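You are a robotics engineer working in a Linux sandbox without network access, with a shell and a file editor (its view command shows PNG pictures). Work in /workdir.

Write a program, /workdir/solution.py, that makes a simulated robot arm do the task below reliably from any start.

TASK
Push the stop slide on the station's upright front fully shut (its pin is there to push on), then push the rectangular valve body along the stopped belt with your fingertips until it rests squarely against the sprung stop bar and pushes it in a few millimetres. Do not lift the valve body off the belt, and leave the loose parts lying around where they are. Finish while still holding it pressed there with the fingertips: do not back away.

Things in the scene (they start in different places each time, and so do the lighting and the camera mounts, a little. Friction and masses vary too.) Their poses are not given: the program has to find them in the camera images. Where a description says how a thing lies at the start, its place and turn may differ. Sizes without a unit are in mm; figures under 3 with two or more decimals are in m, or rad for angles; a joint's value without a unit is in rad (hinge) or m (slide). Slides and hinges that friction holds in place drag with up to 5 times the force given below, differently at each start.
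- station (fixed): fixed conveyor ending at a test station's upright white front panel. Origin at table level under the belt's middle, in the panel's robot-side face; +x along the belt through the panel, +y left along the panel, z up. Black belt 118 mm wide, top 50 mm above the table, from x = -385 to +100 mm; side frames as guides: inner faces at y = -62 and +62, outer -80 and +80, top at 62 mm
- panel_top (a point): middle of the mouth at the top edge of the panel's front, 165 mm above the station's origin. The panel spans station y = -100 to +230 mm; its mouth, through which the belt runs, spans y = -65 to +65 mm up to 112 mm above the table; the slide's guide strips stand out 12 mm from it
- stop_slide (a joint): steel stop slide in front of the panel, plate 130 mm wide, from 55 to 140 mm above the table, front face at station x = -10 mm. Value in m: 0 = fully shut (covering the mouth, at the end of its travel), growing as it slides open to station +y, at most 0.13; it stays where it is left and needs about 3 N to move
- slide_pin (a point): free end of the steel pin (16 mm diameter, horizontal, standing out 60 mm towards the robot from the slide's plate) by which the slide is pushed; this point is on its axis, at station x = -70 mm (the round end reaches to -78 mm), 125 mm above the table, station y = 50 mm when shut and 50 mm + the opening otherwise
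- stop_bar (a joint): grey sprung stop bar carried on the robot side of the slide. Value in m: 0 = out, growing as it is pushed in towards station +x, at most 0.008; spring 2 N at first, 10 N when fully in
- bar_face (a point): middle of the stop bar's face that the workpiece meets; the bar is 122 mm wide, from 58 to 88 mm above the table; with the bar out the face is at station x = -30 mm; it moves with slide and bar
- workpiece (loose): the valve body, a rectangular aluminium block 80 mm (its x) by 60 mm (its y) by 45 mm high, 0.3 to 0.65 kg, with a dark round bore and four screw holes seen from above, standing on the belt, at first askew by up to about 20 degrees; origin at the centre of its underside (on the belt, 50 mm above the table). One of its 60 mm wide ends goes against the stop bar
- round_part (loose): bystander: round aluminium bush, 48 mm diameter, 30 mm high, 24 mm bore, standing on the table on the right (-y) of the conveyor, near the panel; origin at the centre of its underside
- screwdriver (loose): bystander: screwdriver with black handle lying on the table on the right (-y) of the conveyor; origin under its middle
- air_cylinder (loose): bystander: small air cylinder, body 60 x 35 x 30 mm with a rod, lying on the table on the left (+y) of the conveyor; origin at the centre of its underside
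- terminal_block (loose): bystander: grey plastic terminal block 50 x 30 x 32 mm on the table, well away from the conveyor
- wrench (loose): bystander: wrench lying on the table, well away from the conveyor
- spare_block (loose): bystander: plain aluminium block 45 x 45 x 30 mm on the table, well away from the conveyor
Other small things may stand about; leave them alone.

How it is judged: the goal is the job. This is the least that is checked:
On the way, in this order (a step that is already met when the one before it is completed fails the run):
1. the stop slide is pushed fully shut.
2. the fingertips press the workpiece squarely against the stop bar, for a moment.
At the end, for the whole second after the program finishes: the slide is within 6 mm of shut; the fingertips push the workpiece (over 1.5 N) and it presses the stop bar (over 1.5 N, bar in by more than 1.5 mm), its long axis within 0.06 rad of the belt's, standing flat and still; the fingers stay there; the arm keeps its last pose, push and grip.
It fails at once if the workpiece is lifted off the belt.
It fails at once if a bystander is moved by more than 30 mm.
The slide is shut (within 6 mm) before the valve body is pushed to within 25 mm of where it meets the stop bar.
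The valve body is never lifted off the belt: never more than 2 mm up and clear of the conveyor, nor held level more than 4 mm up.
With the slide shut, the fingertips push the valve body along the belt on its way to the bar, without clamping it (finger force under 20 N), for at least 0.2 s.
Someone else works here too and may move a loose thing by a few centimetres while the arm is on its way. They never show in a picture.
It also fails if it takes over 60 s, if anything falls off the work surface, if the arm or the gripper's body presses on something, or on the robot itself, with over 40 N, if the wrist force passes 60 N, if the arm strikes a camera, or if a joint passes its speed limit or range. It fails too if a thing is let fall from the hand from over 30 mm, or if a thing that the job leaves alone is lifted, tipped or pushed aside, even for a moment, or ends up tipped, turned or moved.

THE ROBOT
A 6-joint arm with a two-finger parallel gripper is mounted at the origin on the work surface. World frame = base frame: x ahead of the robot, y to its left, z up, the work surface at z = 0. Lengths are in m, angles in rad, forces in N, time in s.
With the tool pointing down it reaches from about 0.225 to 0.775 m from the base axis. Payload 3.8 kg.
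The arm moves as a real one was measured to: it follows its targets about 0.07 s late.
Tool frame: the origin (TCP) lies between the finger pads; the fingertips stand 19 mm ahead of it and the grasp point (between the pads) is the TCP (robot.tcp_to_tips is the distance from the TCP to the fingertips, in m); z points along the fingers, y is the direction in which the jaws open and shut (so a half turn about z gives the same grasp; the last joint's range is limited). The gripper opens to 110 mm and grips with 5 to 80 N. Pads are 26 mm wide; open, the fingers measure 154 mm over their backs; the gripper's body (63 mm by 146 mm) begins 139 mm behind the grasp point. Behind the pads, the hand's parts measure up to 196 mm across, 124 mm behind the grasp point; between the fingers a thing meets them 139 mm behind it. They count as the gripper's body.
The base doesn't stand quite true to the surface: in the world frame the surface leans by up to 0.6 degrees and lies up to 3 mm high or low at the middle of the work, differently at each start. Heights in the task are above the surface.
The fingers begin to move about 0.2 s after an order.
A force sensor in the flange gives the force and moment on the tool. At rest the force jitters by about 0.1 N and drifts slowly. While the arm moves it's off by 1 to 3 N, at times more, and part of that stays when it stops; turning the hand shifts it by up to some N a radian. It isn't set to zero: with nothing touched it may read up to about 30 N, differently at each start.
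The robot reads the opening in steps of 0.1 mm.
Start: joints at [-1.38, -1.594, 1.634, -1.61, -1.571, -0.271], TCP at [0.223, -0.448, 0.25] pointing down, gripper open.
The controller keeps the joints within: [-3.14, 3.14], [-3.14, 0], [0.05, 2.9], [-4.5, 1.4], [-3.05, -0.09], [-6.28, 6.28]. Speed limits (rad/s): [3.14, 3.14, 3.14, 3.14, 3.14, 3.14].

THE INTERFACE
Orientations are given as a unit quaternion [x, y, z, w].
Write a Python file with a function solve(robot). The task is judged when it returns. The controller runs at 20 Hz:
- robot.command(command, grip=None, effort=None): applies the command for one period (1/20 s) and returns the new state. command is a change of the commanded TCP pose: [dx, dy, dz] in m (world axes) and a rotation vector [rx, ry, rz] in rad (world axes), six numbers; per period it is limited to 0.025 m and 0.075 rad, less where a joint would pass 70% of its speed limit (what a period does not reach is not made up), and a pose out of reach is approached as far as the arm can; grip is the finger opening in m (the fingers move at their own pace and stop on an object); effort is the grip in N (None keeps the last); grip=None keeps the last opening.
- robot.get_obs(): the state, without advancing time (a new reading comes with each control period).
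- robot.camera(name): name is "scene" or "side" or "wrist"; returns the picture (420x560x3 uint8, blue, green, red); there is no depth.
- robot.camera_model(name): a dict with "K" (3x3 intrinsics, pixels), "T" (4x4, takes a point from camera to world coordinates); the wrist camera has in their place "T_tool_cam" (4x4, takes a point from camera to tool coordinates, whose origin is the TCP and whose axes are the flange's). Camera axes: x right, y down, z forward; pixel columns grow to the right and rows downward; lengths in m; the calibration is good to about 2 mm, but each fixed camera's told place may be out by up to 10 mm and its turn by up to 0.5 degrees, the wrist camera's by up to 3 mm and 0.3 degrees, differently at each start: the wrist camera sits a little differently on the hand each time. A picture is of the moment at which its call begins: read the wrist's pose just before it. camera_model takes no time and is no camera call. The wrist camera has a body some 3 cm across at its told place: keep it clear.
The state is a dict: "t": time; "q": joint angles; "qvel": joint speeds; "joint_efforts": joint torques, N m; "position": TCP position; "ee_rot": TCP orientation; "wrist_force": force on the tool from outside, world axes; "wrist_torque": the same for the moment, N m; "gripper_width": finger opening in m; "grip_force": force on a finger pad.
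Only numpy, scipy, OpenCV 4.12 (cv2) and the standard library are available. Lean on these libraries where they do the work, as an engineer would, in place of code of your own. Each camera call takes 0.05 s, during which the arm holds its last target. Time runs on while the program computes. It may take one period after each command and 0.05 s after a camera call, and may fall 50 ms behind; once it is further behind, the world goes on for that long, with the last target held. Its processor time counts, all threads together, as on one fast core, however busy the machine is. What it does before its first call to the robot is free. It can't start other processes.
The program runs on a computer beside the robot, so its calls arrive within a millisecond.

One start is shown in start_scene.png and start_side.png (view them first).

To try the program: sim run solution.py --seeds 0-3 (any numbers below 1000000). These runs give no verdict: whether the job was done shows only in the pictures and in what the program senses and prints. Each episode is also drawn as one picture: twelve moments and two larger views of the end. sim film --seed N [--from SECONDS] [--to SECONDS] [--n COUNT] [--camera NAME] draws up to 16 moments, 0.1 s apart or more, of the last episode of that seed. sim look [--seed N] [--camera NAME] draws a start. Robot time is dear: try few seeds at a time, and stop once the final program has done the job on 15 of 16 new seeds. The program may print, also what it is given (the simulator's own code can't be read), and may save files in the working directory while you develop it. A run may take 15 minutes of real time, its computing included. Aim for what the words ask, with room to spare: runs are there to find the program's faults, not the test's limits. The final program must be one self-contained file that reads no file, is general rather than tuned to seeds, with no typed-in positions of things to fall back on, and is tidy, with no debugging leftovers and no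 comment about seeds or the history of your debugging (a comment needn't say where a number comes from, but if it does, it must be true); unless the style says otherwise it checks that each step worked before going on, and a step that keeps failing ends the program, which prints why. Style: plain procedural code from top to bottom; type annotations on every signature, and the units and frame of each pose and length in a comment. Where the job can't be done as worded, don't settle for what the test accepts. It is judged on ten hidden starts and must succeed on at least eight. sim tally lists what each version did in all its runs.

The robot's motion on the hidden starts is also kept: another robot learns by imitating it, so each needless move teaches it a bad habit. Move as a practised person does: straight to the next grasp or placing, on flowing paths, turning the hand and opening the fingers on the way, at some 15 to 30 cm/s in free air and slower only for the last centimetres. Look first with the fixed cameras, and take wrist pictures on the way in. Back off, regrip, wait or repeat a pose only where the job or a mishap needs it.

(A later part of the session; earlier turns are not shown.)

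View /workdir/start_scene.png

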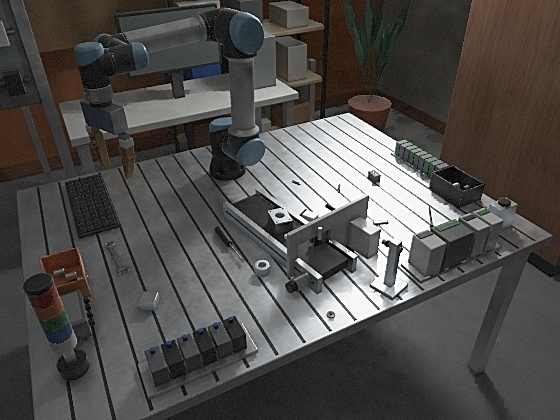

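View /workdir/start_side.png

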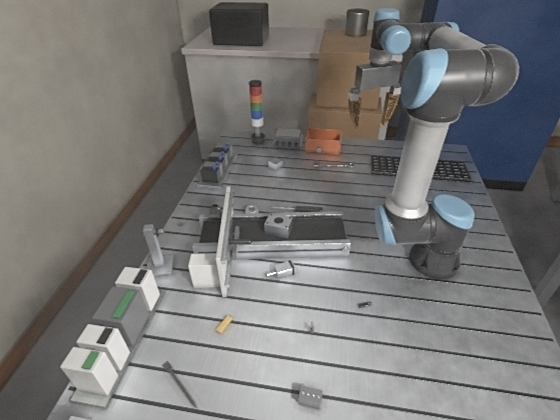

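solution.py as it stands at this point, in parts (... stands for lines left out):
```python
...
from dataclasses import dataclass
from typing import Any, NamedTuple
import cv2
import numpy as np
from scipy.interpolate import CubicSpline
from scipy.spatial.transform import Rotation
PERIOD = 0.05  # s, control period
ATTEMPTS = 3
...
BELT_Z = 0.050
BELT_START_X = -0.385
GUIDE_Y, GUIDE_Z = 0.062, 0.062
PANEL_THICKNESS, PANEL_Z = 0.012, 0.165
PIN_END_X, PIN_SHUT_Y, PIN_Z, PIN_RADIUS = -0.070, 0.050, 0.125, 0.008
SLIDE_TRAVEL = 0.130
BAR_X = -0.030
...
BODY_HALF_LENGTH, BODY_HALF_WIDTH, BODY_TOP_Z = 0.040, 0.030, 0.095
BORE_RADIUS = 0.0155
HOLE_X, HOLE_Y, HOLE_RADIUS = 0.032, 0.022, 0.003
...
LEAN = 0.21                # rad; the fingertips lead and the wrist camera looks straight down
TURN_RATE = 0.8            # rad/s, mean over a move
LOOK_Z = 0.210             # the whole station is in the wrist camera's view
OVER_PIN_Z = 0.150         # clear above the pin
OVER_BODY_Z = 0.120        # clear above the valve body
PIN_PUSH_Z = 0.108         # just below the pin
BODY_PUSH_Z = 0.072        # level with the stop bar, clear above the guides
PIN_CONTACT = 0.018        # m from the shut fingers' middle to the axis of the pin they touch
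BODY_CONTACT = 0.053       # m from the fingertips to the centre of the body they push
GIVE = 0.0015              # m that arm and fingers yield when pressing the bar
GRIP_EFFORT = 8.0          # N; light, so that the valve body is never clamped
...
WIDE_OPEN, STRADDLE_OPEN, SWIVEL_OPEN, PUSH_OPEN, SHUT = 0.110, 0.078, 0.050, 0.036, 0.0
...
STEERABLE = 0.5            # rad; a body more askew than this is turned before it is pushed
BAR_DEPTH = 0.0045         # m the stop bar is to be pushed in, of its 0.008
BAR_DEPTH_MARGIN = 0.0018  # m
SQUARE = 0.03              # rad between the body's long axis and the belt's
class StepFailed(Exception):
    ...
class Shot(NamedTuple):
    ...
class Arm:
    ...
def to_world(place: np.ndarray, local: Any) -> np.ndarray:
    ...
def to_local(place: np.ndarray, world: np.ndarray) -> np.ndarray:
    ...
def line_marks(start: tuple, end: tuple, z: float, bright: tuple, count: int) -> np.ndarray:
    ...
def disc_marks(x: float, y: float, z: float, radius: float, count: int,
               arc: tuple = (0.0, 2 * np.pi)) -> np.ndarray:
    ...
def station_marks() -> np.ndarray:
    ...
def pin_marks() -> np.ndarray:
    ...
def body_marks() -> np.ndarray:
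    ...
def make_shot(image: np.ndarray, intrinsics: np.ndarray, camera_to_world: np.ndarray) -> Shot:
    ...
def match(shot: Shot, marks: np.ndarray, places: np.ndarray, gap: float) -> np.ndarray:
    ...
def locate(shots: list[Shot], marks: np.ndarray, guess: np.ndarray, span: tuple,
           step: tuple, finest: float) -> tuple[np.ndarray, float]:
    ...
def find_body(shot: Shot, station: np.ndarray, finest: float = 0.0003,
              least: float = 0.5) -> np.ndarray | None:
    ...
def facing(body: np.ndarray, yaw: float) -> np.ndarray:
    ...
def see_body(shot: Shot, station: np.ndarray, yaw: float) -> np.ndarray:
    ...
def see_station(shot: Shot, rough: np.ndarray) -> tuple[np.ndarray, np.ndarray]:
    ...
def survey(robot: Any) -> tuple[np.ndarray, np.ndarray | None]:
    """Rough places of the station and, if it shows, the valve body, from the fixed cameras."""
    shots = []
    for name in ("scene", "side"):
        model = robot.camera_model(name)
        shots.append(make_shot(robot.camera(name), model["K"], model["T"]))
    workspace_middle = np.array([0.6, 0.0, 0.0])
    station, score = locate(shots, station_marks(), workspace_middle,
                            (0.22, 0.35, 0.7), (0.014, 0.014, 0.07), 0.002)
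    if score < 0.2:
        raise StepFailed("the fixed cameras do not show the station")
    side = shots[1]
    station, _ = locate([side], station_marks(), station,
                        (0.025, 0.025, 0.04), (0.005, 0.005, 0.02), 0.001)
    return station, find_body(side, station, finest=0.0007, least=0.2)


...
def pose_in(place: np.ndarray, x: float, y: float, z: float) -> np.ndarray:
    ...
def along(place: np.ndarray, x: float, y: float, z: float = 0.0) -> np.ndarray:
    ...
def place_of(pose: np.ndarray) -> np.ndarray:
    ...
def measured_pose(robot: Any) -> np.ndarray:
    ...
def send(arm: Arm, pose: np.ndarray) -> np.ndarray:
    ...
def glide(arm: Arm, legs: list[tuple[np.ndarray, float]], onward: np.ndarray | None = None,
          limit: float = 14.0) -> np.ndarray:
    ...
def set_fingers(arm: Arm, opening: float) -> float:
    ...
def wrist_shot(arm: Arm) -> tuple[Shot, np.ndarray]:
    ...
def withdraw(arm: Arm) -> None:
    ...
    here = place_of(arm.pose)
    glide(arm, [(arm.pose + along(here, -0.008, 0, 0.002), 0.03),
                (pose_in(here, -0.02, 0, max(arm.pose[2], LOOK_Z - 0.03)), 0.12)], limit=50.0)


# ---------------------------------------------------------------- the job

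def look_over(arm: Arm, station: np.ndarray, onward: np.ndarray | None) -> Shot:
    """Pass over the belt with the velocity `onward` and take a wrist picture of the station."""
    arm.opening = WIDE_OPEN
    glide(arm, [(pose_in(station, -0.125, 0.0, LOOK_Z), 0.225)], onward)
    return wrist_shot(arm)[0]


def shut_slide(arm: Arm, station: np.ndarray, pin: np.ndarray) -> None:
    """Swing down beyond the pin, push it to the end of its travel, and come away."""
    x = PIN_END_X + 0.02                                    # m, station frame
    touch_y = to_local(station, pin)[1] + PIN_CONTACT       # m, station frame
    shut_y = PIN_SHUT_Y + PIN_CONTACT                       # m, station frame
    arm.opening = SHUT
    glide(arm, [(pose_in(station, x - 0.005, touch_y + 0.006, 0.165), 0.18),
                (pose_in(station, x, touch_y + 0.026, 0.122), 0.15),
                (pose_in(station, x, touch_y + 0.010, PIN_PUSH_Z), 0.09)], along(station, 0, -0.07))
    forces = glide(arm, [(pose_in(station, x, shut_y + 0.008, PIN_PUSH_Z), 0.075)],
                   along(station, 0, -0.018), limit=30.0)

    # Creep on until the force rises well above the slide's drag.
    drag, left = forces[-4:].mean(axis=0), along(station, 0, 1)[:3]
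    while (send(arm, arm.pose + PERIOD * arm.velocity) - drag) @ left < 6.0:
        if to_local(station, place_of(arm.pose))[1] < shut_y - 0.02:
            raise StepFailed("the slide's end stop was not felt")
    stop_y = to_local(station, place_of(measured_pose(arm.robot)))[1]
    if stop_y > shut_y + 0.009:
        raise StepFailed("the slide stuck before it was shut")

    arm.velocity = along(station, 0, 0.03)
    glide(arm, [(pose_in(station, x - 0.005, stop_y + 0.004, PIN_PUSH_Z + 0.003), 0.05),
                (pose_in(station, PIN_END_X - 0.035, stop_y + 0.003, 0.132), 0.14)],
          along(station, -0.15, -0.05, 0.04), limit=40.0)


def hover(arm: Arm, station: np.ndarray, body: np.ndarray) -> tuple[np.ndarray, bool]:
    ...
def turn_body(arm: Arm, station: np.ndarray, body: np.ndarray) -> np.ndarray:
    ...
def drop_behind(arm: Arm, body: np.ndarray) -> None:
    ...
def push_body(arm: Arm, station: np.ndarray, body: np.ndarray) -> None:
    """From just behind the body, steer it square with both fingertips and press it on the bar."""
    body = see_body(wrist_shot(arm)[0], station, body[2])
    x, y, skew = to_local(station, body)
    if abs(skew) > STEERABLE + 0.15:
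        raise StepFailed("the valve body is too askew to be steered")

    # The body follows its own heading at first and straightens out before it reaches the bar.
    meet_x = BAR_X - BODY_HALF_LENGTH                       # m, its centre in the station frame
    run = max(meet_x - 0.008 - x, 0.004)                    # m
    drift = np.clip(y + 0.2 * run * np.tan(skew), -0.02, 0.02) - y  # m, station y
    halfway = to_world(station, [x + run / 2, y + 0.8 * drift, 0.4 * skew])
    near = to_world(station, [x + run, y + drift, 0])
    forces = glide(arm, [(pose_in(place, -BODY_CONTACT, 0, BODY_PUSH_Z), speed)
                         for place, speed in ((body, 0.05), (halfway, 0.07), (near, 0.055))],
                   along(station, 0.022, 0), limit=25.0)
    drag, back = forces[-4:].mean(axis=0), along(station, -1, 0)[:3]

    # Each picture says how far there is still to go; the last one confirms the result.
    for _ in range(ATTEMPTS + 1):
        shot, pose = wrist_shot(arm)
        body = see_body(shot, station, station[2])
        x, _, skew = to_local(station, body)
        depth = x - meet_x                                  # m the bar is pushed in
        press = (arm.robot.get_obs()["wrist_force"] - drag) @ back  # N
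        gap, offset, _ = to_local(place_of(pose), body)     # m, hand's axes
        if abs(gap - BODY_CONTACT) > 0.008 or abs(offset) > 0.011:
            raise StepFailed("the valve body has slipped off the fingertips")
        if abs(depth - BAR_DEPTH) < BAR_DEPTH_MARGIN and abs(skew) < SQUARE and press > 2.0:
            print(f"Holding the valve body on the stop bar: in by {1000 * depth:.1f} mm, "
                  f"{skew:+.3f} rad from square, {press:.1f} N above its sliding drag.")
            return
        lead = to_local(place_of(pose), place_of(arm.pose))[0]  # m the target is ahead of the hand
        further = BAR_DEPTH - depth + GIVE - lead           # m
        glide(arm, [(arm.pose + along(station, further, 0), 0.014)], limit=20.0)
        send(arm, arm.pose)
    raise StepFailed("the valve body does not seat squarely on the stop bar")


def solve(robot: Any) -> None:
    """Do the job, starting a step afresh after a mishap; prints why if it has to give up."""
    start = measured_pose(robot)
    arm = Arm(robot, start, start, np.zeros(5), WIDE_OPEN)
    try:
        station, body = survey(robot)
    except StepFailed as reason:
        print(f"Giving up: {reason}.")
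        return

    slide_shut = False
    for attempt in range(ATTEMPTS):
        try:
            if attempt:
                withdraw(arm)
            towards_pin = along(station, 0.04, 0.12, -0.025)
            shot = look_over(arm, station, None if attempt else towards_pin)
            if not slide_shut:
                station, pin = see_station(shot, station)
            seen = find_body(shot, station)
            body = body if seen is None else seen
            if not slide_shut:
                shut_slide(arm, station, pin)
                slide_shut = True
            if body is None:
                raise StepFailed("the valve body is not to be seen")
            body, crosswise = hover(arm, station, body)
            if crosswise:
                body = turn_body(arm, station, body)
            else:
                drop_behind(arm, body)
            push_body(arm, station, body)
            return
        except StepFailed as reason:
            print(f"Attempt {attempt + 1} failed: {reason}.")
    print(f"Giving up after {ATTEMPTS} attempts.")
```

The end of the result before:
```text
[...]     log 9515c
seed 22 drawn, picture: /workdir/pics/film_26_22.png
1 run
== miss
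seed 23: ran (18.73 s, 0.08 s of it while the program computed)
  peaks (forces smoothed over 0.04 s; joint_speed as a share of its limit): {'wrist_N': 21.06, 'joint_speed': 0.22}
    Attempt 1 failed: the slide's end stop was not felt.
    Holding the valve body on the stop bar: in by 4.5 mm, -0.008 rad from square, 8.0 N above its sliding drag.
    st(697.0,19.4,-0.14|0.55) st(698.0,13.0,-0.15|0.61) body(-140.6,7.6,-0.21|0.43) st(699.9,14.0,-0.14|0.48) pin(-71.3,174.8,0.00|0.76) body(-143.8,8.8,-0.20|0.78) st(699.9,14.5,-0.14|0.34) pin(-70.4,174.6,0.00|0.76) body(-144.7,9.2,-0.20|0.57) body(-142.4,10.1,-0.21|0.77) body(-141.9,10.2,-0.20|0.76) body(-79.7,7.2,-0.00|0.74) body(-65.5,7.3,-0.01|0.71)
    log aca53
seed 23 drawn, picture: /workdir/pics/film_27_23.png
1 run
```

```bash
cd /workdir; python3 - <<'E'
s=open('solution.py').read()
def rep(a,b):
    global s
    assert a in s,a
    s=s.replace(a,b)
rep('''def look_over(arm: Arm, station: np.ndarray, onward: np.ndarray | None) -> Shot:
    """Pass over the belt with the velocity `onward` and take a wrist picture of the station."""
    arm.opening = WIDE_OPEN
    glide(arm, [(pose_in(station, -0.125, 0.0, LOOK_Z), 0.225)], onward)
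''','''def look_over(arm: Arm, station: np.ndarray, speed: float, onward: np.ndarray | None) -> Shot:
    """Go over the belt at `speed` (m/s) and take a wrist picture, moving with velocity `onward`."""
    arm.opening = WIDE_OPEN
    glide(arm, [(pose_in(station, -0.125, 0.0, LOOK_Z), speed)], onward)
''')
rep('''            if attempt:
                withdraw(arm)
            towards_pin = along(station, 0.04, 0.12, -0.025)
            shot = look_over(arm, station, None if attempt else towards_pin)
''','''            if attempt == 0:
                towards_pin = along(station, 0.04, 0.12, -0.025)  # m/s
                shot = look_over(arm, station, 0.225, towards_pin)
            else:
                withdraw(arm)
                shot = look_over(arm, station, 0.1, None)
''')
rep("workspace_middle = np.array([0.6, 0.0, 0.0])","workspace_middle = np.array([0.6, 0.0, 0.0])  # place round which the table is searched")
rep("    x, y, skew = to_local(station, body)\n","    x, y, skew = to_local(station, body)                    # m, m, rad, station frame\n")
rep('''    stop_y = to_local(station, place_of(measured_pose(arm.robot)))[1]
''','''    stop_y = to_local(station, place_of(measured_pose(arm.robot)))[1]  # m, station frame
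''')
rep('''    arm.velocity = along(station, 0, 0.03)''','''    # Ease off the pin, then leave past its free end.
    arm.velocity = along(station, 0, 0.03)''')
open('solution.py','w').write(s)
E
sed -n '1,85p;165,460p' solution.py; awk 'length>105' solution.py; sim run solution.py --seeds 100-107 | grep -v printed
```

```text
"""Shut the station's stop slide, then push the valve body against the sprung stop bar.

Units are m, rad, N and s throughout. Frames:
  world    the robot's base frame
  station  origin on the table under the panel's front, x along the belt, y left, z up
A "place" is a frame lying on the table, [x, y, yaw] in the world frame.
A "pose" is the hand's [x, y, z, yaw, lean] in the world frame: x, y, z is the point midway
between the fingertips, yaw the heading of the hand's camera side, and lean how far the
fingers point ahead of straight down.
"""
from dataclasses import dataclass
from typing import Any, NamedTuple

import cv2
import numpy as np
from scipy.interpolate import CubicSpline
from scipy.spatial.transform import Rotation

PERIOD = 0.05  # s, control period
ATTEMPTS = 3

# The station, in m in the station frame.
BELT_Z = 0.050
BELT_START_X = -0.385
GUIDE_Y, GUIDE_Z = 0.062, 0.062
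PANEL_THICKNESS, PANEL_Z = 0.012, 0.165
PIN_END_X, PIN_SHUT_Y, PIN_Z, PIN_RADIUS = -0.070, 0.050, 0.125, 0.008
SLIDE_TRAVEL = 0.130
BAR_X = -0.030

# The valve body, in m in its own frame (heights from the table).
BODY_HALF_LENGTH, BODY_HALF_WIDTH, BODY_TOP_Z = 0.040, 0.030, 0.095
BORE_RADIUS = 0.0155
HOLE_X, HOLE_Y, HOLE_RADIUS = 0.032, 0.022, 0.003

# The hand. Heights are of the fingertips, in m in the world frame.
LEAN = 0.21                # rad; the fingertips lead and the wrist camera looks straight down
TURN_RATE = 0.8            # rad/s, mean over a move
LOOK_Z = 0.210             # the whole station is in the wrist camera's view
OVER_PIN_Z = 0.150         # clear above the pin
OVER_BODY_Z = 0.120        # clear above the valve body
PIN_PUSH_Z = 0.108         # just below the pin
BODY_PUSH_Z = 0.072        # level with the stop bar, clear above the guides
PIN_CONTACT = 0.018        # m from the shut fingers' middle to the axis of the pin they touch
BODY_CONTACT = 0.053       # m from the fingertips to the centre of the body they push
GIVE = 0.0015              # m that arm and fingers yield when pressing the bar
GRIP_EFFORT = 8.0          # N; light, so that the valve body is never clamped

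# Finger openings, in m.
WIDE_OPEN, STRADDLE_OPEN, SWIVEL_OPEN, PUSH_OPEN, SHUT = 0.110, 0.078, 0.050, 0.036, 0.0

# The job.
STEERABLE = 0.5            # rad; a body more askew than this is turned before it is pushed
BAR_DEPTH = 0.0045         # m the stop bar is to be pushed in, of its 0.008
BAR_DEPTH_MARGIN = 0.0018  # m
SQUARE = 0.03              # rad between the body's long axis and the belt's


class StepFailed(Exception):
    """A step of the job could not be done; the message says why."""


class Shot(NamedTuple):
    """A picture as log brightness, and its 3x4 projection from world (m) to pixels."""
    brightness: np.ndarray
    projection: np.ndarray


@dataclass
class Arm:
    """The robot and what it has been told to do."""
    robot: Any
    sent: np.ndarray       # the pose last commanded
    pose: np.ndarray       # the pose from which the path goes on
    velocity: np.ndarray   # of that pose, per s
    opening: float         # m between the fingers


# ---------------------------------------------------------------- frames

def to_world(place: np.ndarray, local: Any) -> np.ndarray:
    """[x, y, yaw] (m, rad) from the frame `place` to the world frame."""
    c, s = np.cos(place[2]), np.sin(place[2])
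    return place + [c * local[0] - s * local[1], s * local[0] + c * local[1], local[2]]

    """The best-fitting place and its score, searched coarse to fine.

    `span` and `step` give the first grid, [x, y, yaw] to either side of the place `guess`
    along its own axes; the grid is halved round the best fit until finer than `finest` m.
    """
    span, step = np.array(span), np.array(step)
    narrowest_gap = 4 * finest
    while True:
        axes = [d * np.arange(-n, n + 1) for d, n in zip(step, np.round(span / step))]
        grid = np.stack(np.meshgrid(*axes), axis=-1).reshape(-1, 3)
        places = guess + Rotation.from_euler("z", guess[2]).apply(grid)
        gap = max(0.7 * step[1], narrowest_gap)
        batches = np.array_split(places, len(places) // 1000 + 1)
        scores = np.mean([np.concatenate([match(shot, marks, batch, gap) for batch in batches])
                          for shot in shots], axis=0)
        guess = places[scores.argmax()]
        if step[1] <= finest:
            return guess, float(scores.max())
        span, step = np.minimum(span, 1.5 * step), step / 2


def find_body(shot: Shot, station: np.ndarray, finest: float = 0.0003,
              least: float = 0.5) -> np.ndarray | None:
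    """The valve body's place on the belt, to `finest` m, or None if it scores under `least`."""
    body, score = locate([shot], body_marks(), to_world(station, [-0.2, 0, 0]),
                         (0.145, 0.035, np.pi / 2), (0.005, 0.005, np.pi / 26), finest)
    return body if score >= least else None


def facing(body: np.ndarray, yaw: float) -> np.ndarray:
    """The body's place, described by whichever of its two ends points nearer `yaw` (rad, world)."""
    return np.r_[body[:2], yaw + (body[2] - yaw + np.pi / 2) % np.pi - np.pi / 2]


def see_body(shot: Shot, station: np.ndarray, yaw: float) -> np.ndarray:
    """The body's place in a close wrist picture, facing about `yaw` (rad, world)."""
    body = find_body(shot, station)
    if body is None:
        raise StepFailed("the valve body is not to be seen")
    return facing(body, yaw)


def see_station(shot: Shot, rough: np.ndarray) -> tuple[np.ndarray, np.ndarray]:
    """The places of the station and of the pin's free end in a wrist picture from above."""
    station, score = locate([shot], station_marks(), rough,
                            (0.032, 0.032, 0.06), (0.004, 0.004, 0.02), 0.0003)
    if score < 0.2:
        raise StepFailed("the wrist camera does not show the station")
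    mid_travel = to_world(station, [PIN_END_X, PIN_SHUT_Y + SLIDE_TRAVEL / 2, 0])
    pin, score = locate([shot], pin_marks(), mid_travel,
                        (0.015, SLIDE_TRAVEL / 2 + 0.01, 0), (0.003, 0.003, 1), 0.0003)
    if score < 0.4:
        raise StepFailed("the slide's pin is not to be seen")
    # The pin's end lies nearly under the camera, so it gives the station's x best.
    return to_world(station, [to_local(station, pin)[0] - PIN_END_X, 0, 0]), pin


def survey(robot: Any) -> tuple[np.ndarray, np.ndarray | None]:
    """Rough places of the station and, if it shows, the valve body, from the fixed cameras."""
    shots = []
    for name in ("scene", "side"):
        model = robot.camera_model(name)
        shots.append(make_shot(robot.camera(name), model["K"], model["T"]))
    workspace_middle = np.array([0.6, 0.0, 0.0])  # place round which the table is searched
    station, score = locate(shots, station_marks(), workspace_middle,
                            (0.22, 0.35, 0.7), (0.014, 0.014, 0.07), 0.002)
    if score < 0.2:
        raise StepFailed("the fixed cameras do not show the station")
    side = shots[1]
    station, _ = locate([side], station_marks(), station,
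                        (0.025, 0.025, 0.04), (0.005, 0.005, 0.02), 0.001)
    return station, find_body(side, station, finest=0.0007, least=0.2)


# ---------------------------------------------------------------- moving

def pose_in(place: np.ndarray, x: float, y: float, z: float) -> np.ndarray:
    """The pose with the fingertips at x, y, z (m) in the frame `place`, heading along its x."""
    world_x, world_y, yaw = to_world(place, [x, y, 0])
    return np.array([world_x, world_y, z, yaw, LEAN])


def along(place: np.ndarray, x: float, y: float, z: float = 0.0) -> np.ndarray:
    """The change of pose (or its rate) for a shift (m or m/s) along the axes of `place`."""
    return np.r_[Rotation.from_euler("z", place[2]).apply([x, y, z]), 0, 0]


def place_of(pose: np.ndarray) -> np.ndarray:
    """The place under a pose."""
    return pose[[0, 1, 3]]


def measured_pose(robot: Any) -> np.ndarray:
    """The pose the hand is really in."""
    state = robot.get_obs()
    axes = Rotation.from_quat(state["ee_rot"]).as_matrix()
    tips = state["position"] + robot.tcp_to_tips * axes[:, 2]
    return np.r_[tips, np.arctan2(-axes[0, 1], axes[1, 1]), np.arctan2(-axes[2, 0], -axes[2, 2])]


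def send(arm: Arm, pose: np.ndarray) -> np.ndarray:
    """Command `pose` for one period; returns the wrist force (N, world axes)."""
    old, new = (Rotation.from_euler("ZY", [p[3], np.pi - p[4]]) for p in (arm.sent, pose))
    to_tips = [0, 0, arm.robot.tcp_to_tips]
    shift = (pose[:3] - new.apply(to_tips)) - (arm.sent[:3] - old.apply(to_tips))
    state = arm.robot.command(np.r_[shift, (new * old.inv()).as_rotvec()],
                              grip=arm.opening, effort=GRIP_EFFORT)
    arm.sent = arm.pose = pose
    return state["wrist_force"]


def glide(arm: Arm, legs: list[tuple[np.ndarray, float]], onward: np.ndarray | None = None,
          limit: float = 14.0) -> np.ndarray:
    """Follow one smooth curve through `legs`, each a pose and the mean speed (m/s) to it.

    The curve ends with the velocity `onward`, or at rest. Returns the wrist forces on the
    way (N, world axes); fails if they change by over `limit` N.
    """
    onward = np.zeros(5) if onward is None else onward
    poses = np.vstack([arm.pose] + [pose for pose, _ in legs])
    change = np.diff(poses, axis=0)
    seconds = np.maximum(np.linalg.norm(change[:, :3], axis=1) / [speed for _, speed in legs],
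                         np.abs(change[:, 3]) / TURN_RATE)
    periods = np.r_[0, np.cumsum(np.maximum(np.round(seconds / PERIOD), 2))]
    curve = CubicSpline(periods * PERIOD, poses, bc_type=((1, arm.velocity), (1, onward)))
    forces = [arm.robot.get_obs()["wrist_force"]]
    for pose in curve(np.arange(1, periods[-1] + 1) * PERIOD):
        forces.append(send(arm, pose))
        if np.linalg.norm(forces[-1] - forces[0]) > limit:
            raise StepFailed("the hand met something in its way")
    arm.velocity = onward
    return np.array(forces)


def set_fingers(arm: Arm, opening: float) -> float:
    """Move the fingers to `opening` (m) with the arm still; returns the opening reached (m)."""
    arm.opening = opening
    widths = []
    while len(widths) < 6 or (abs(widths[-1] - widths[-2]) > 0.0005 and len(widths) < 30):
        send(arm, arm.pose)
        widths.append(arm.robot.get_obs()["gripper_width"])
    return widths[-1]


def wrist_shot(arm: Arm) -> tuple[Shot, np.ndarray]:
    """A wrist picture taken on the move, and the hand's pose at that moment.

    The target is held for one period during the picture, so it is led by half a period.
    """
    send(arm, arm.pose + 1.5 * PERIOD * arm.velocity)
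    arm.pose = arm.pose + 0.5 * PERIOD * arm.velocity
    state, pose = arm.robot.get_obs(), measured_pose(arm.robot)
    image, model = arm.robot.camera("wrist"), arm.robot.camera_model("wrist")
    tool = np.eye(4)
    tool[:3, :3], tool[:3, 3] = Rotation.from_quat(state["ee_rot"]).as_matrix(), state["position"]
    return make_shot(image, model["K"], tool @ model["T_tool_cam"]), pose


def withdraw(arm: Arm) -> None:
    """After a mishap: let go, ease away from whatever is touched, and rise above the station."""
    arm.pose, arm.velocity = measured_pose(arm.robot), np.zeros(5)
    if arm.opening == SWIVEL_OPEN:
        set_fingers(arm, STRADDLE_OPEN)
    here = place_of(arm.pose)
    glide(arm, [(arm.pose + along(here, -0.008, 0, 0.002), 0.03),
                (pose_in(here, -0.02, 0, max(arm.pose[2], LOOK_Z - 0.03)), 0.12)], limit=50.0)


# ---------------------------------------------------------------- the job

def look_over(arm: Arm, station: np.ndarray, speed: float, onward: np.ndarray | None) -> Shot:
    """Go over the belt at `speed` (m/s) and take a wrist picture, moving with velocity `onward`."""
    arm.opening = WIDE_OPEN
    glide(arm, [(pose_in(station, -0.125, 0.0, LOOK_Z), speed)], onward)
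    return wrist_shot(arm)[0]


def shut_slide(arm: Arm, station: np.ndarray, pin: np.ndarray) -> None:
    """Swing down beyond the pin, push it to the end of its travel, and come away."""
    x = PIN_END_X + 0.02                                    # m, station frame
    touch_y = to_local(station, pin)[1] + PIN_CONTACT       # m, station frame
    shut_y = PIN_SHUT_Y + PIN_CONTACT                       # m, station frame
    arm.opening = SHUT
    glide(arm, [(pose_in(station, x - 0.005, touch_y + 0.006, 0.165), 0.18),
                (pose_in(station, x, touch_y + 0.026, 0.122), 0.15),
                (pose_in(station, x, touch_y + 0.010, PIN_PUSH_Z), 0.09)], along(station, 0, -0.07))
    forces = glide(arm, [(pose_in(station, x, shut_y + 0.008, PIN_PUSH_Z), 0.075)],
                   along(station, 0, -0.018), limit=30.0)

    # Creep on until the force rises well above the slide's drag.
    drag, left = forces[-4:].mean(axis=0), along(station, 0, 1)[:3]
    while (send(arm, arm.pose + PERIOD * arm.velocity) - drag) @ left < 6.0:
        if to_local(station, place_of(arm.pose))[1] < shut_y - 0.02:
            raise StepFailed("the slide's end stop was not felt")
    stop_y = to_local(station, place_of(measured_pose(arm.robot)))[1]  # m, station frame
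    if stop_y > shut_y + 0.009:
        raise StepFailed("the slide stuck before it was shut")

    # Ease off the pin, then leave past its free end.
    arm.velocity = along(station, 0, 0.03)
    glide(arm, [(pose_in(station, x - 0.005, stop_y + 0.004, PIN_PUSH_Z + 0.003), 0.05),
                (pose_in(station, PIN_END_X - 0.035, stop_y + 0.003, 0.132), 0.14)],
          along(station, -0.15, -0.05, 0.04), limit=40.0)


def hover(arm: Arm, station: np.ndarray, body: np.ndarray) -> tuple[np.ndarray, bool]:
    """Go to just above where the fingers will meet the body, following it if it has been moved.

    Returns its place, and whether it has to be turned first.
    """
    for _ in range(ATTEMPTS):
        body = facing(body, station[2])
        crosswise = abs(body[2] - station[2]) > STEERABLE
        if crosswise:
            arm.opening = STRADDLE_OPEN
            glide(arm, [(pose_in(body, 0, 0, OVER_PIN_Z), 0.15)], along(body, 0, 0, -0.03))
        else:
            arm.opening = PUSH_OPEN
            glide(arm, [(pose_in(body, -BODY_CONTACT - 0.022, 0, OVER_BODY_Z), 0.15)],
                  along(body, -0.03, 0, -0.07))
        expected, body = body, see_body(wrist_shot(arm)[0], station, body[2])
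        if np.all(np.abs(to_local(expected, body)) < [0.008, 0.012, 0.15]):
            return body, crosswise
    raise StepFailed("the valve body does not stay where it was seen")


def turn_body(arm: Arm, station: np.ndarray, body: np.ndarray) -> np.ndarray:
    """Swivel the body on the belt between the fingertips, then slip them round behind it.

    Returns its new place.
    """
    glide(arm, [(pose_in(body, 0, 0, BODY_TOP_Z + 0.012), 0.11),
                (pose_in(body, 0, 0, BODY_PUSH_Z), 0.07)])
    if abs(set_fingers(arm, SWIVEL_OPEN) - 2 * BODY_HALF_WIDTH) > 0.005:
        raise StepFailed("the valve body is not between the fingers")
    # In the belt's middle and short of the pin, its corners and the fingers swing free.
    body = to_world(station, [min(to_local(station, body)[0], PIN_END_X - 0.055), 0, 0])
    glide(arm, [(pose_in(body, 0, 0, BODY_PUSH_Z), 0.05)])
    set_fingers(arm, STRADDLE_OPEN)
    glide(arm, [(pose_in(body, -BODY_CONTACT - 0.004, 0, BODY_PUSH_Z), 0.11)], along(body, -0.11, 0))
    arm.opening = PUSH_OPEN
    glide(arm, [(pose_in(body, -BODY_CONTACT - 0.014, 0, BODY_PUSH_Z), 0.025)], along(body, 0.05, 0))
    return body


def drop_behind(arm: Arm, body: np.ndarray) -> None:
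    """Curve down from above to just behind the body's end, already moving towards it."""
    glide(arm, [(pose_in(body, -BODY_CONTACT - 0.014, 0, BODY_PUSH_Z + 0.002), 0.10)],
          along(body, 0.05, 0, -0.015))


def push_body(arm: Arm, station: np.ndarray, body: np.ndarray) -> None:
    """From just behind the body, steer it square with both fingertips and press it on the bar."""
    body = see_body(wrist_shot(arm)[0], station, body[2])
    x, y, skew = to_local(station, body)                    # m, m, rad, station frame
    if abs(skew) > STEERABLE + 0.15:
        raise StepFailed("the valve body is too askew to be steered")

    # The body follows its own heading at first and straightens out before it reaches the bar.
    meet_x = BAR_X - BODY_HALF_LENGTH                       # m, its centre in the station frame
    run = max(meet_x - 0.008 - x, 0.004)                    # m
    drift = np.clip(y + 0.2 * run * np.tan(skew), -0.02, 0.02) - y  # m, station y
    halfway = to_world(station, [x + run / 2, y + 0.8 * drift, 0.4 * skew])
    near = to_world(station, [x + run, y + drift, 0])
    forces = glide(arm, [(pose_in(place, -BODY_CONTACT, 0, BODY_PUSH_Z), speed)
                         for place, speed in ((body, 0.05), (halfway, 0.07), (near, 0.055))],
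                   along(station, 0.022, 0), limit=25.0)
    drag, back = forces[-4:].mean(axis=0), along(station, -1, 0)[:3]

    # Each picture says how far there is still to go; the last one confirms the result.
    for _ in range(ATTEMPTS + 1):
        shot, pose = wrist_shot(arm)
        body = see_body(shot, station, station[2])
        x, _, skew = to_local(station, body)
        depth = x - meet_x                                  # m the bar is pushed in
        press = (arm.robot.get_obs()["wrist_force"] - drag) @ back  # N
        gap, offset, _ = to_local(place_of(pose), body)     # m, hand's axes
        if abs(gap - BODY_CONTACT) > 0.008 or abs(offset) > 0.011:
            raise StepFailed("the valve body has slipped off the fingertips")
        if abs(depth - BAR_DEPTH) < BAR_DEPTH_MARGIN and abs(skew) < SQUARE and press > 2.0:
            print(f"Holding the valve body on the stop bar: in by {1000 * depth:.1f} mm, "
                  f"{skew:+.3f} rad from square, {press:.1f} N above its sliding drag.")
            return
        lead = to_local(place_of(pose), place_of(arm.pose))[0]  # m the target is ahead of the hand
        further = BAR_DEPTH - depth + GIVE - lead           # m
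        glide(arm, [(arm.pose + along(station, further, 0), 0.014)], limit=20.0)
        send(arm, arm.pose)
    raise StepFailed("the valve body does not seat squarely on the stop bar")


def solve(robot: Any) -> None:
    """Do the job, starting a step afresh after a mishap; prints why if it has to give up."""
    start = measured_pose(robot)
    arm = Arm(robot, start, start, np.zeros(5), WIDE_OPEN)
    try:
        station, body = survey(robot)
seed 100: ran (11.61 s, 0.06 s of it while the program computed)
  peaks (forces smoothed over 0.04 s; joint_speed as a share of its limit): {'wrist_N': 14.61, 'joint_speed': 0.27}
    Holding the valve body on the stop bar: in by 4.4 mm, -0.004 rad from square, 8.1 N above its sliding drag.
seed 101: ran (11.65 s, 0.1 s of it while the program computed)
  peaks (forces smoothed over 0.04 s; joint_speed as a share of its limit): {'wrist_N': 20.25, 'joint_speed': 0.32}
    Holding the valve body on the stop bar: in by 4.7 mm, -0.000 rad from square, 7.4 N above its sliding drag.
seed 102: ran (12.36 s, 0.06 s of it while the program computed)
  peaks (forces smoothed over 0.04 s; joint_speed as a share of its limit): {'wrist_N': 21.6, 'joint_speed': 0.23}
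    Holding the valve body on the stop bar: in by 4.7 mm, -0.000 rad from square, 7.4 N above its sliding drag.
seed 103: ran (11.36 s, 0.06 s of it while the program computed)
  peaks (forces smoothed over 0.04 s; joint_speed as a share of its limit): {'wrist_N': 25.62, 'joint_speed': 0.27}
    Holding the valve body on the stop bar: in by 4.8 mm, +0.000 rad from square, 7.3 N above its sliding drag.
seed 104: ran (12.65 s)
  peaks (forces smoothed over 0.04 s; joint_speed as a share of its limit): {'wrist_N': 18.9, 'joint_speed': 0.22}
    Holding the valve body on the stop bar: in by 4.4 mm, +0.000 rad from square, 7.2 N above its sliding drag.
seed 105: ran (12.45 s)
  peaks (forces smoothed over 0.04 s; joint_speed as a share of its limit): {'wrist_N': 19.82, 'joint_speed': 0.24}
    Holding the valve body on the stop bar: in by 4.4 mm, -0.004 rad from square, 7.4 N above its sliding drag.
seed 106: ran (12.25 s)
  peaks (forces smoothed over 0.04 s; joint_speed as a share of its limit): {'wrist_N': 13.47, 'joint_speed': 0.2}
    Holding the valve body on the stop bar: in by 4.5 mm, -0.008 rad from square, 7.4 N above its sliding drag.
seed 107: ran (12.4 s)
  peaks (forces smoothed over 0.04 s; joint_speed as a share of its limit): {'wrist_N': 23.76, 'joint_speed': 0.2}
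    Holding the valve body on the stop bar: in by 4.5 mm, -0.000 rad from square, 7.3 N above its sliding drag.
seed 100 drawn, picture: /workdir/pics/film_35_100.png
seed 101 drawn, picture: /workdir/pics/film_35_101.png
seed 102 drawn, picture: /workdir/pics/film_35_102.png
seed 103 drawn, picture: /workdir/pics/film_35_103.png
seed 104 drawn, picture: /workdir/pics/film_35_104.png
seed 105 drawn, picture: /workdir/pics/film_35_105.png
seed 106 drawn, picture: /workdir/pics/film_35_106.png
seed 107 drawn, picture: /workdir/pics/film_35_107.png
8 run
```

```bash
cd /workdir; sed -i "s/# the whole station is in the wrist camera's view/# panel, pin and valve body fit in the wrist camera's view/" solution.py; sim run solution.py --seeds 108-115 | grep -v -e printed -e drawn; python3 -c "
import cv2,glob,numpy as np
I=[cv2.imread(glob.glob(f'pics/film_*_{s}.png')[0]) for s in range(100,116)]
for k,(a,b) in enumerate([(0,600),(600,1200)]):
    J=[cv2.resize(i[675:,a:b],(440,330),interpolation=cv2.INTER_AREA) for i in I]
    cv2.imwrite(f'end{k}.png',np.vstack([np.hstack(J[i:i+4]) for i in range(0,16,4)]))
"; sim tally | tail -30
```

View /workdir/end0.png

```text
seed 108: ran (12.4 s)
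  peaks (forces smoothed over 0.04 s; joint_speed as a share of its limit): {'wrist_N': 20.57, 'joint_speed': 0.24}
    Holding the valve body on the stop bar: in by 4.7 mm, -0.008 rad from square, 6.9 N above its sliding drag.
seed 109: ran (11.35 s)
  peaks (forces smoothed over 0.04 s; joint_speed as a share of its limit): {'wrist_N': 17.58, 'joint_speed': 0.23}
    Holding the valve body on the stop bar: in by 4.5 mm, -0.011 rad from square, 7.4 N above its sliding drag.
seed 110: ran (12.15 s)
  peaks (forces smoothed over 0.04 s; joint_speed as a share of its limit): {'wrist_N': 19.53, 'joint_speed': 0.2}
    Holding the valve body on the stop bar: in by 4.5 mm, -0.008 rad from square, 7.5 N above its sliding drag.
seed 111: ran (11.5 s, 0.05 s of it while the program computed)
  peaks (forces smoothed over 0.04 s; joint_speed as a share of its limit): {'wrist_N': 23.39, 'joint_speed': 0.32}
    Holding the valve body on the stop bar: in by 4.5 mm, -0.004 rad from square, 7.2 N above its sliding drag.
seed 112: ran (14.45 s)
  peaks (forces smoothed over 0.04 s; joint_speed as a share of its limit): {'wrist_N': 20.44, 'joint_speed': 0.24}
    Holding the valve body on the stop bar: in by 4.5 mm, -0.008 rad from square, 7.7 N above its sliding drag.
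seed 113: ran (15.2 s)
  peaks (forces smoothed over 0.04 s; joint_speed as a share of its limit): {'wrist_N': 20.32, 'joint_speed': 0.42}
    Holding the valve body on the stop bar: in by 4.5 mm, -0.000 rad from square, 7.3 N above its sliding drag.
seed 114: ran (10.6 s)
  peaks (forces smoothed over 0.04 s; joint_speed as a share of its limit): {'wrist_N': 23.99, 'joint_speed': 0.2}
    Holding the valve body on the stop bar: in by 4.7 mm, -0.004 rad from square, 7.0 N above its sliding drag.
seed 115: ran (11.6 s)
  peaks (forces smoothed over 0.04 s; joint_speed as a share of its limit): {'wrist_N': 19.53, 'joint_speed': 0.2}
    Holding the valve body on the stop bar: in by 4.4 mm, -0.011 rad from square, 8.5 N above its sliding drag.
8 run
version 1, probe.py: 1 runs, on seeds 0; peak wrist force 0 N, highest fall 0 mm, largest shift of a thing to be left alone 0 mm
version 2, probe.py: 2 runs, on seeds 0-1; peak wrist force 2 N, highest fall 0 mm, largest shift of a thing to be left alone 0 mm
version 3, probe0.py: 6 runs, on seeds 2-7; peak wrist force 0 N, highest fall 0 mm, largest shift of a thing to be left alone 0 mm
version 4, dev.py: 2 runs, on seeds 2-3; peak wrist force 21 N, highest fall 0 mm, largest shift of a thing to be left alone 0 mm
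version 5, dev.py: 4 runs, on seeds 1-4; peak wrist force 20 N, highest fall 0 mm, largest shift of a thing to be left alone 0 mm
version 6, dev.py: 8 runs, on seeds 10-17; peak wrist force 23 N, highest fall 0 mm, largest shift of a thing to be left alone 0 mm
version 7, dev_fwd.py: 1 runs, on seeds 20; peak wrist force 20 N, highest fall 0 mm, largest shift of a thing to be left alone 0 mm
version 8, dev_back.py: 1 runs, on seeds 21; peak wrist force 22 N, highest fall 0 mm, largest shift of a thing to be left alone 0 mm
version 9, dev_late.py: 1 runs, on seeds 22; peak wrist force 17 N, highest fall 0 mm, largest shift of a thing to be left alone 0 mm
version 10, dev_miss.py: 1 runs, on seeds 23; peak wrist force 21 N, highest fall 0 mm, largest shift of a thing to be left alone 0 mm
version 11, solution.py: 8 runs, on seeds 100-107; peak wrist force 26 N, highest fall 0 mm, largest shift of a thing to be left alone 0 mm
version 12, solution.py as it stands: 8 runs, on seeds 108-115; peak wrist force 24 N, highest fall 0 mm, largest shift of a thing to be left alone 0 mm
```

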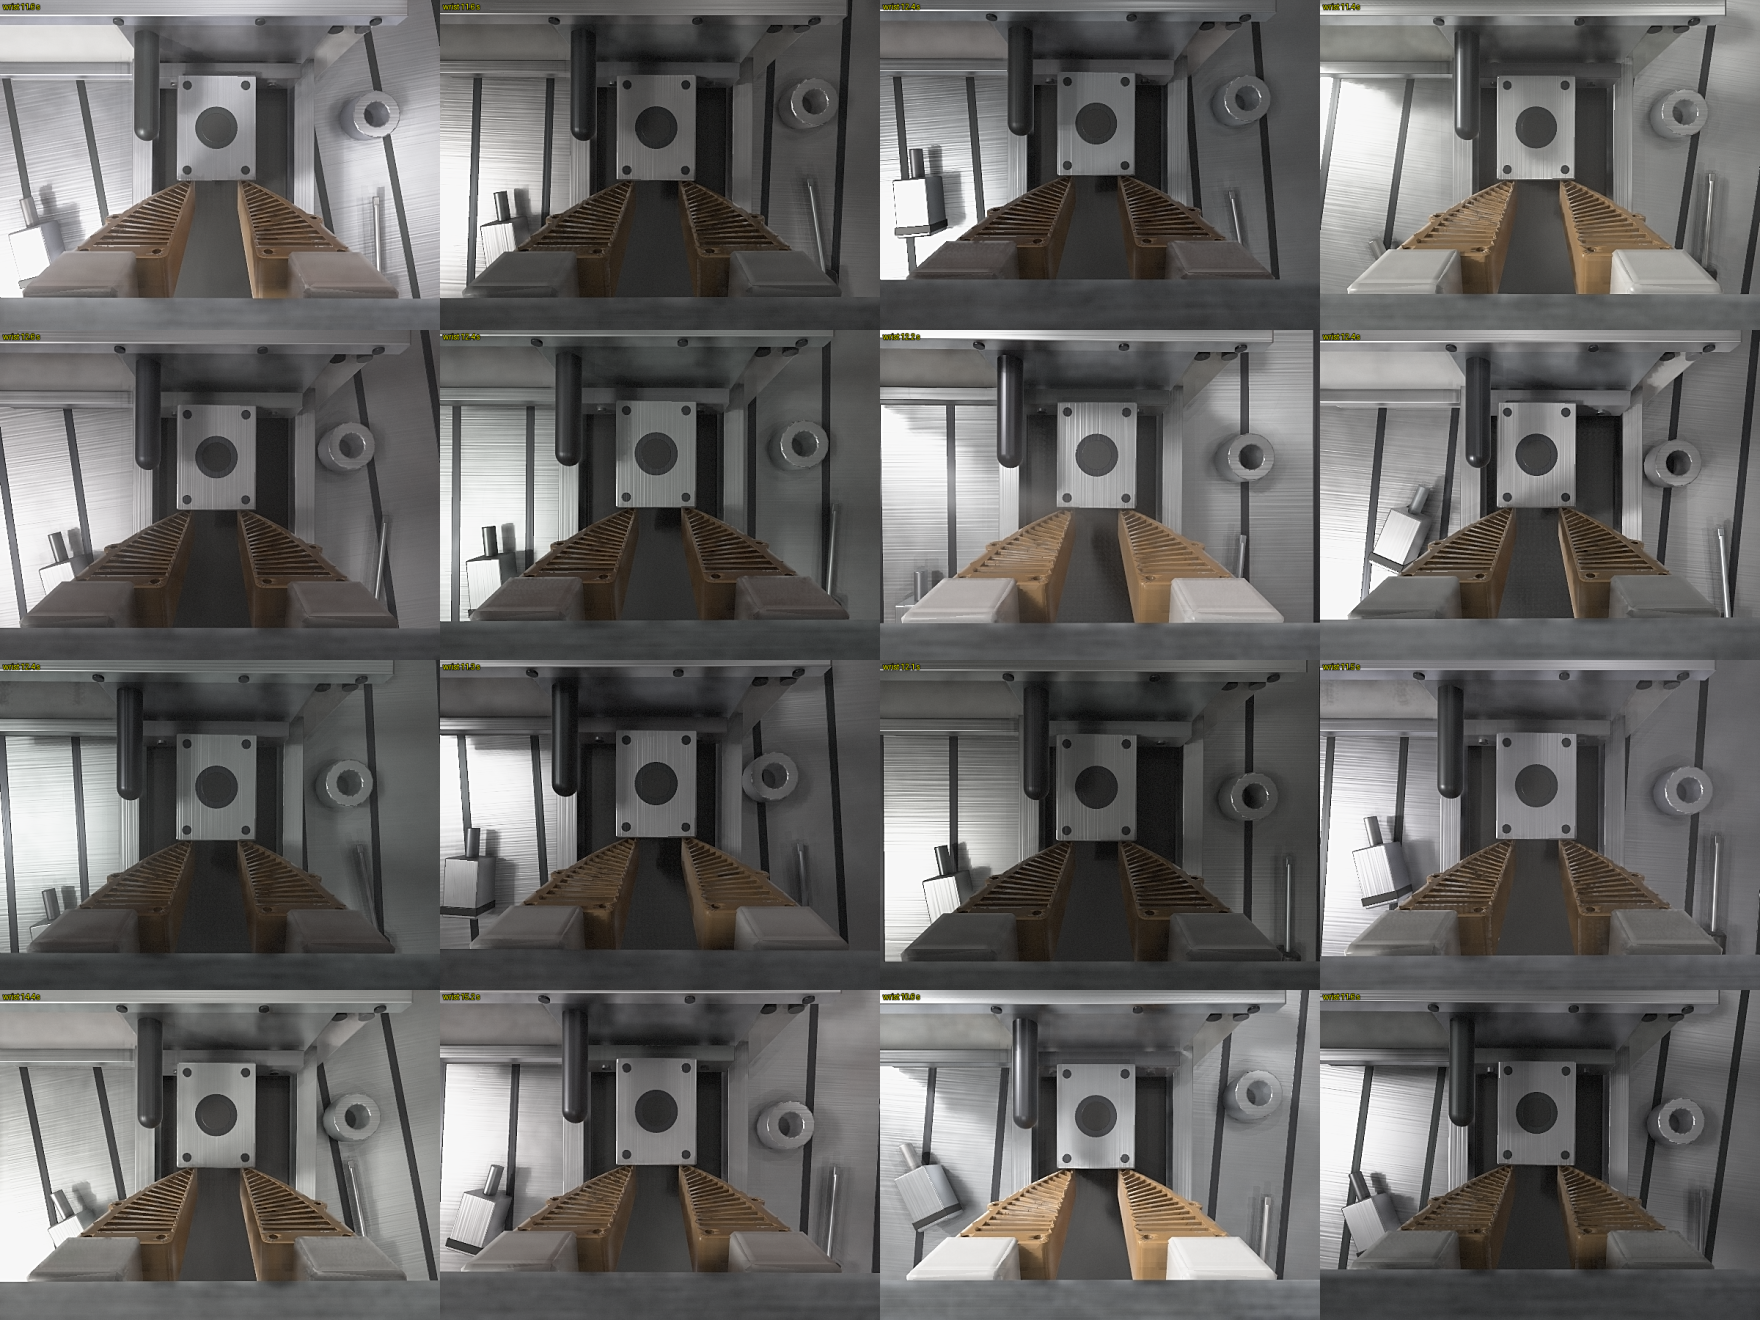

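```bash
cd /workdir; p=$(sim film --seed 113 --from 5.5 --to 14 --n 16 --camera side | awk '{print $NF}'); cp $p last.png; rm -f dev*.py part?.py probe*.py t?.py inj.py wrap.py vis.py show.py chk.py m.png m2.png; rm -rf data __pycache__; ls
```

View /workdir/last.png

```text
end0.png
end1.png
last.png
pics
solution.py
start_scene.png
start_side.png
```

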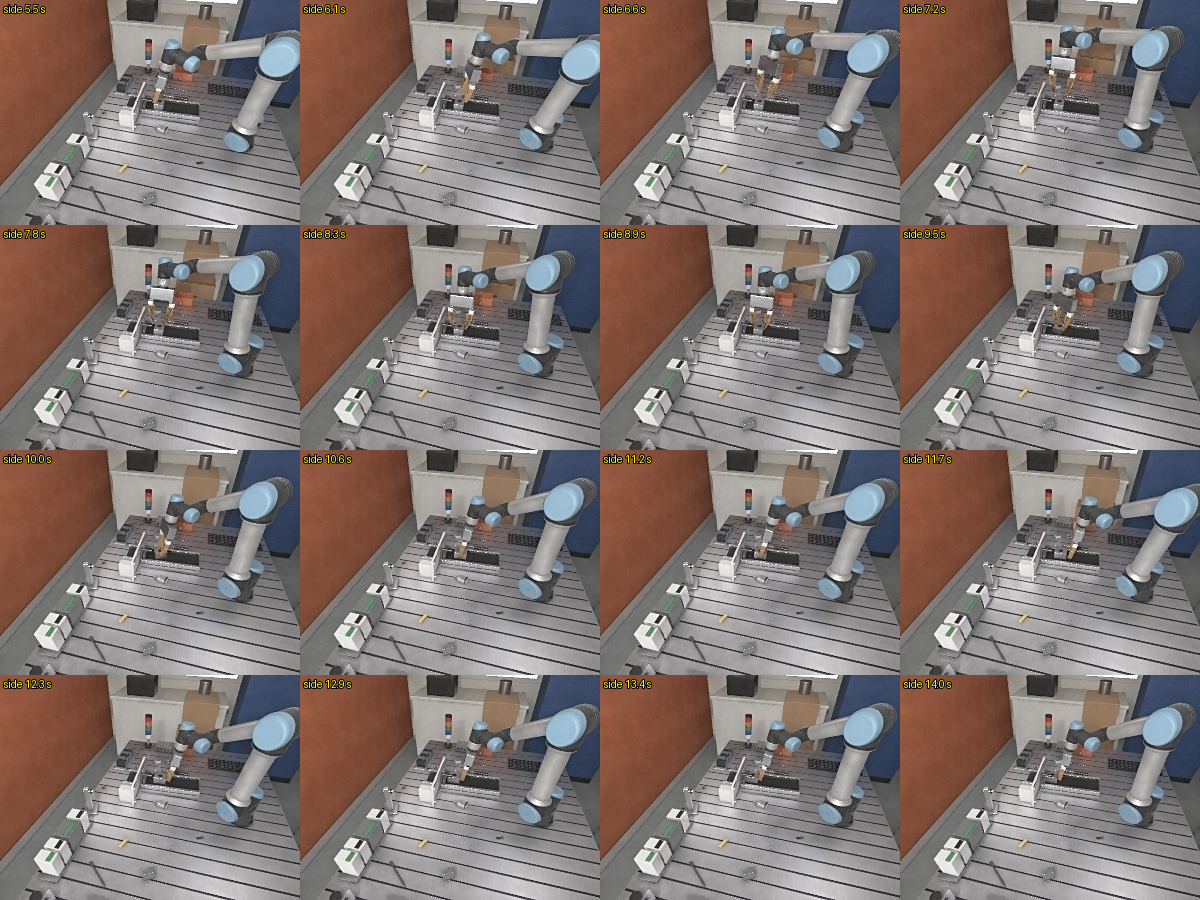

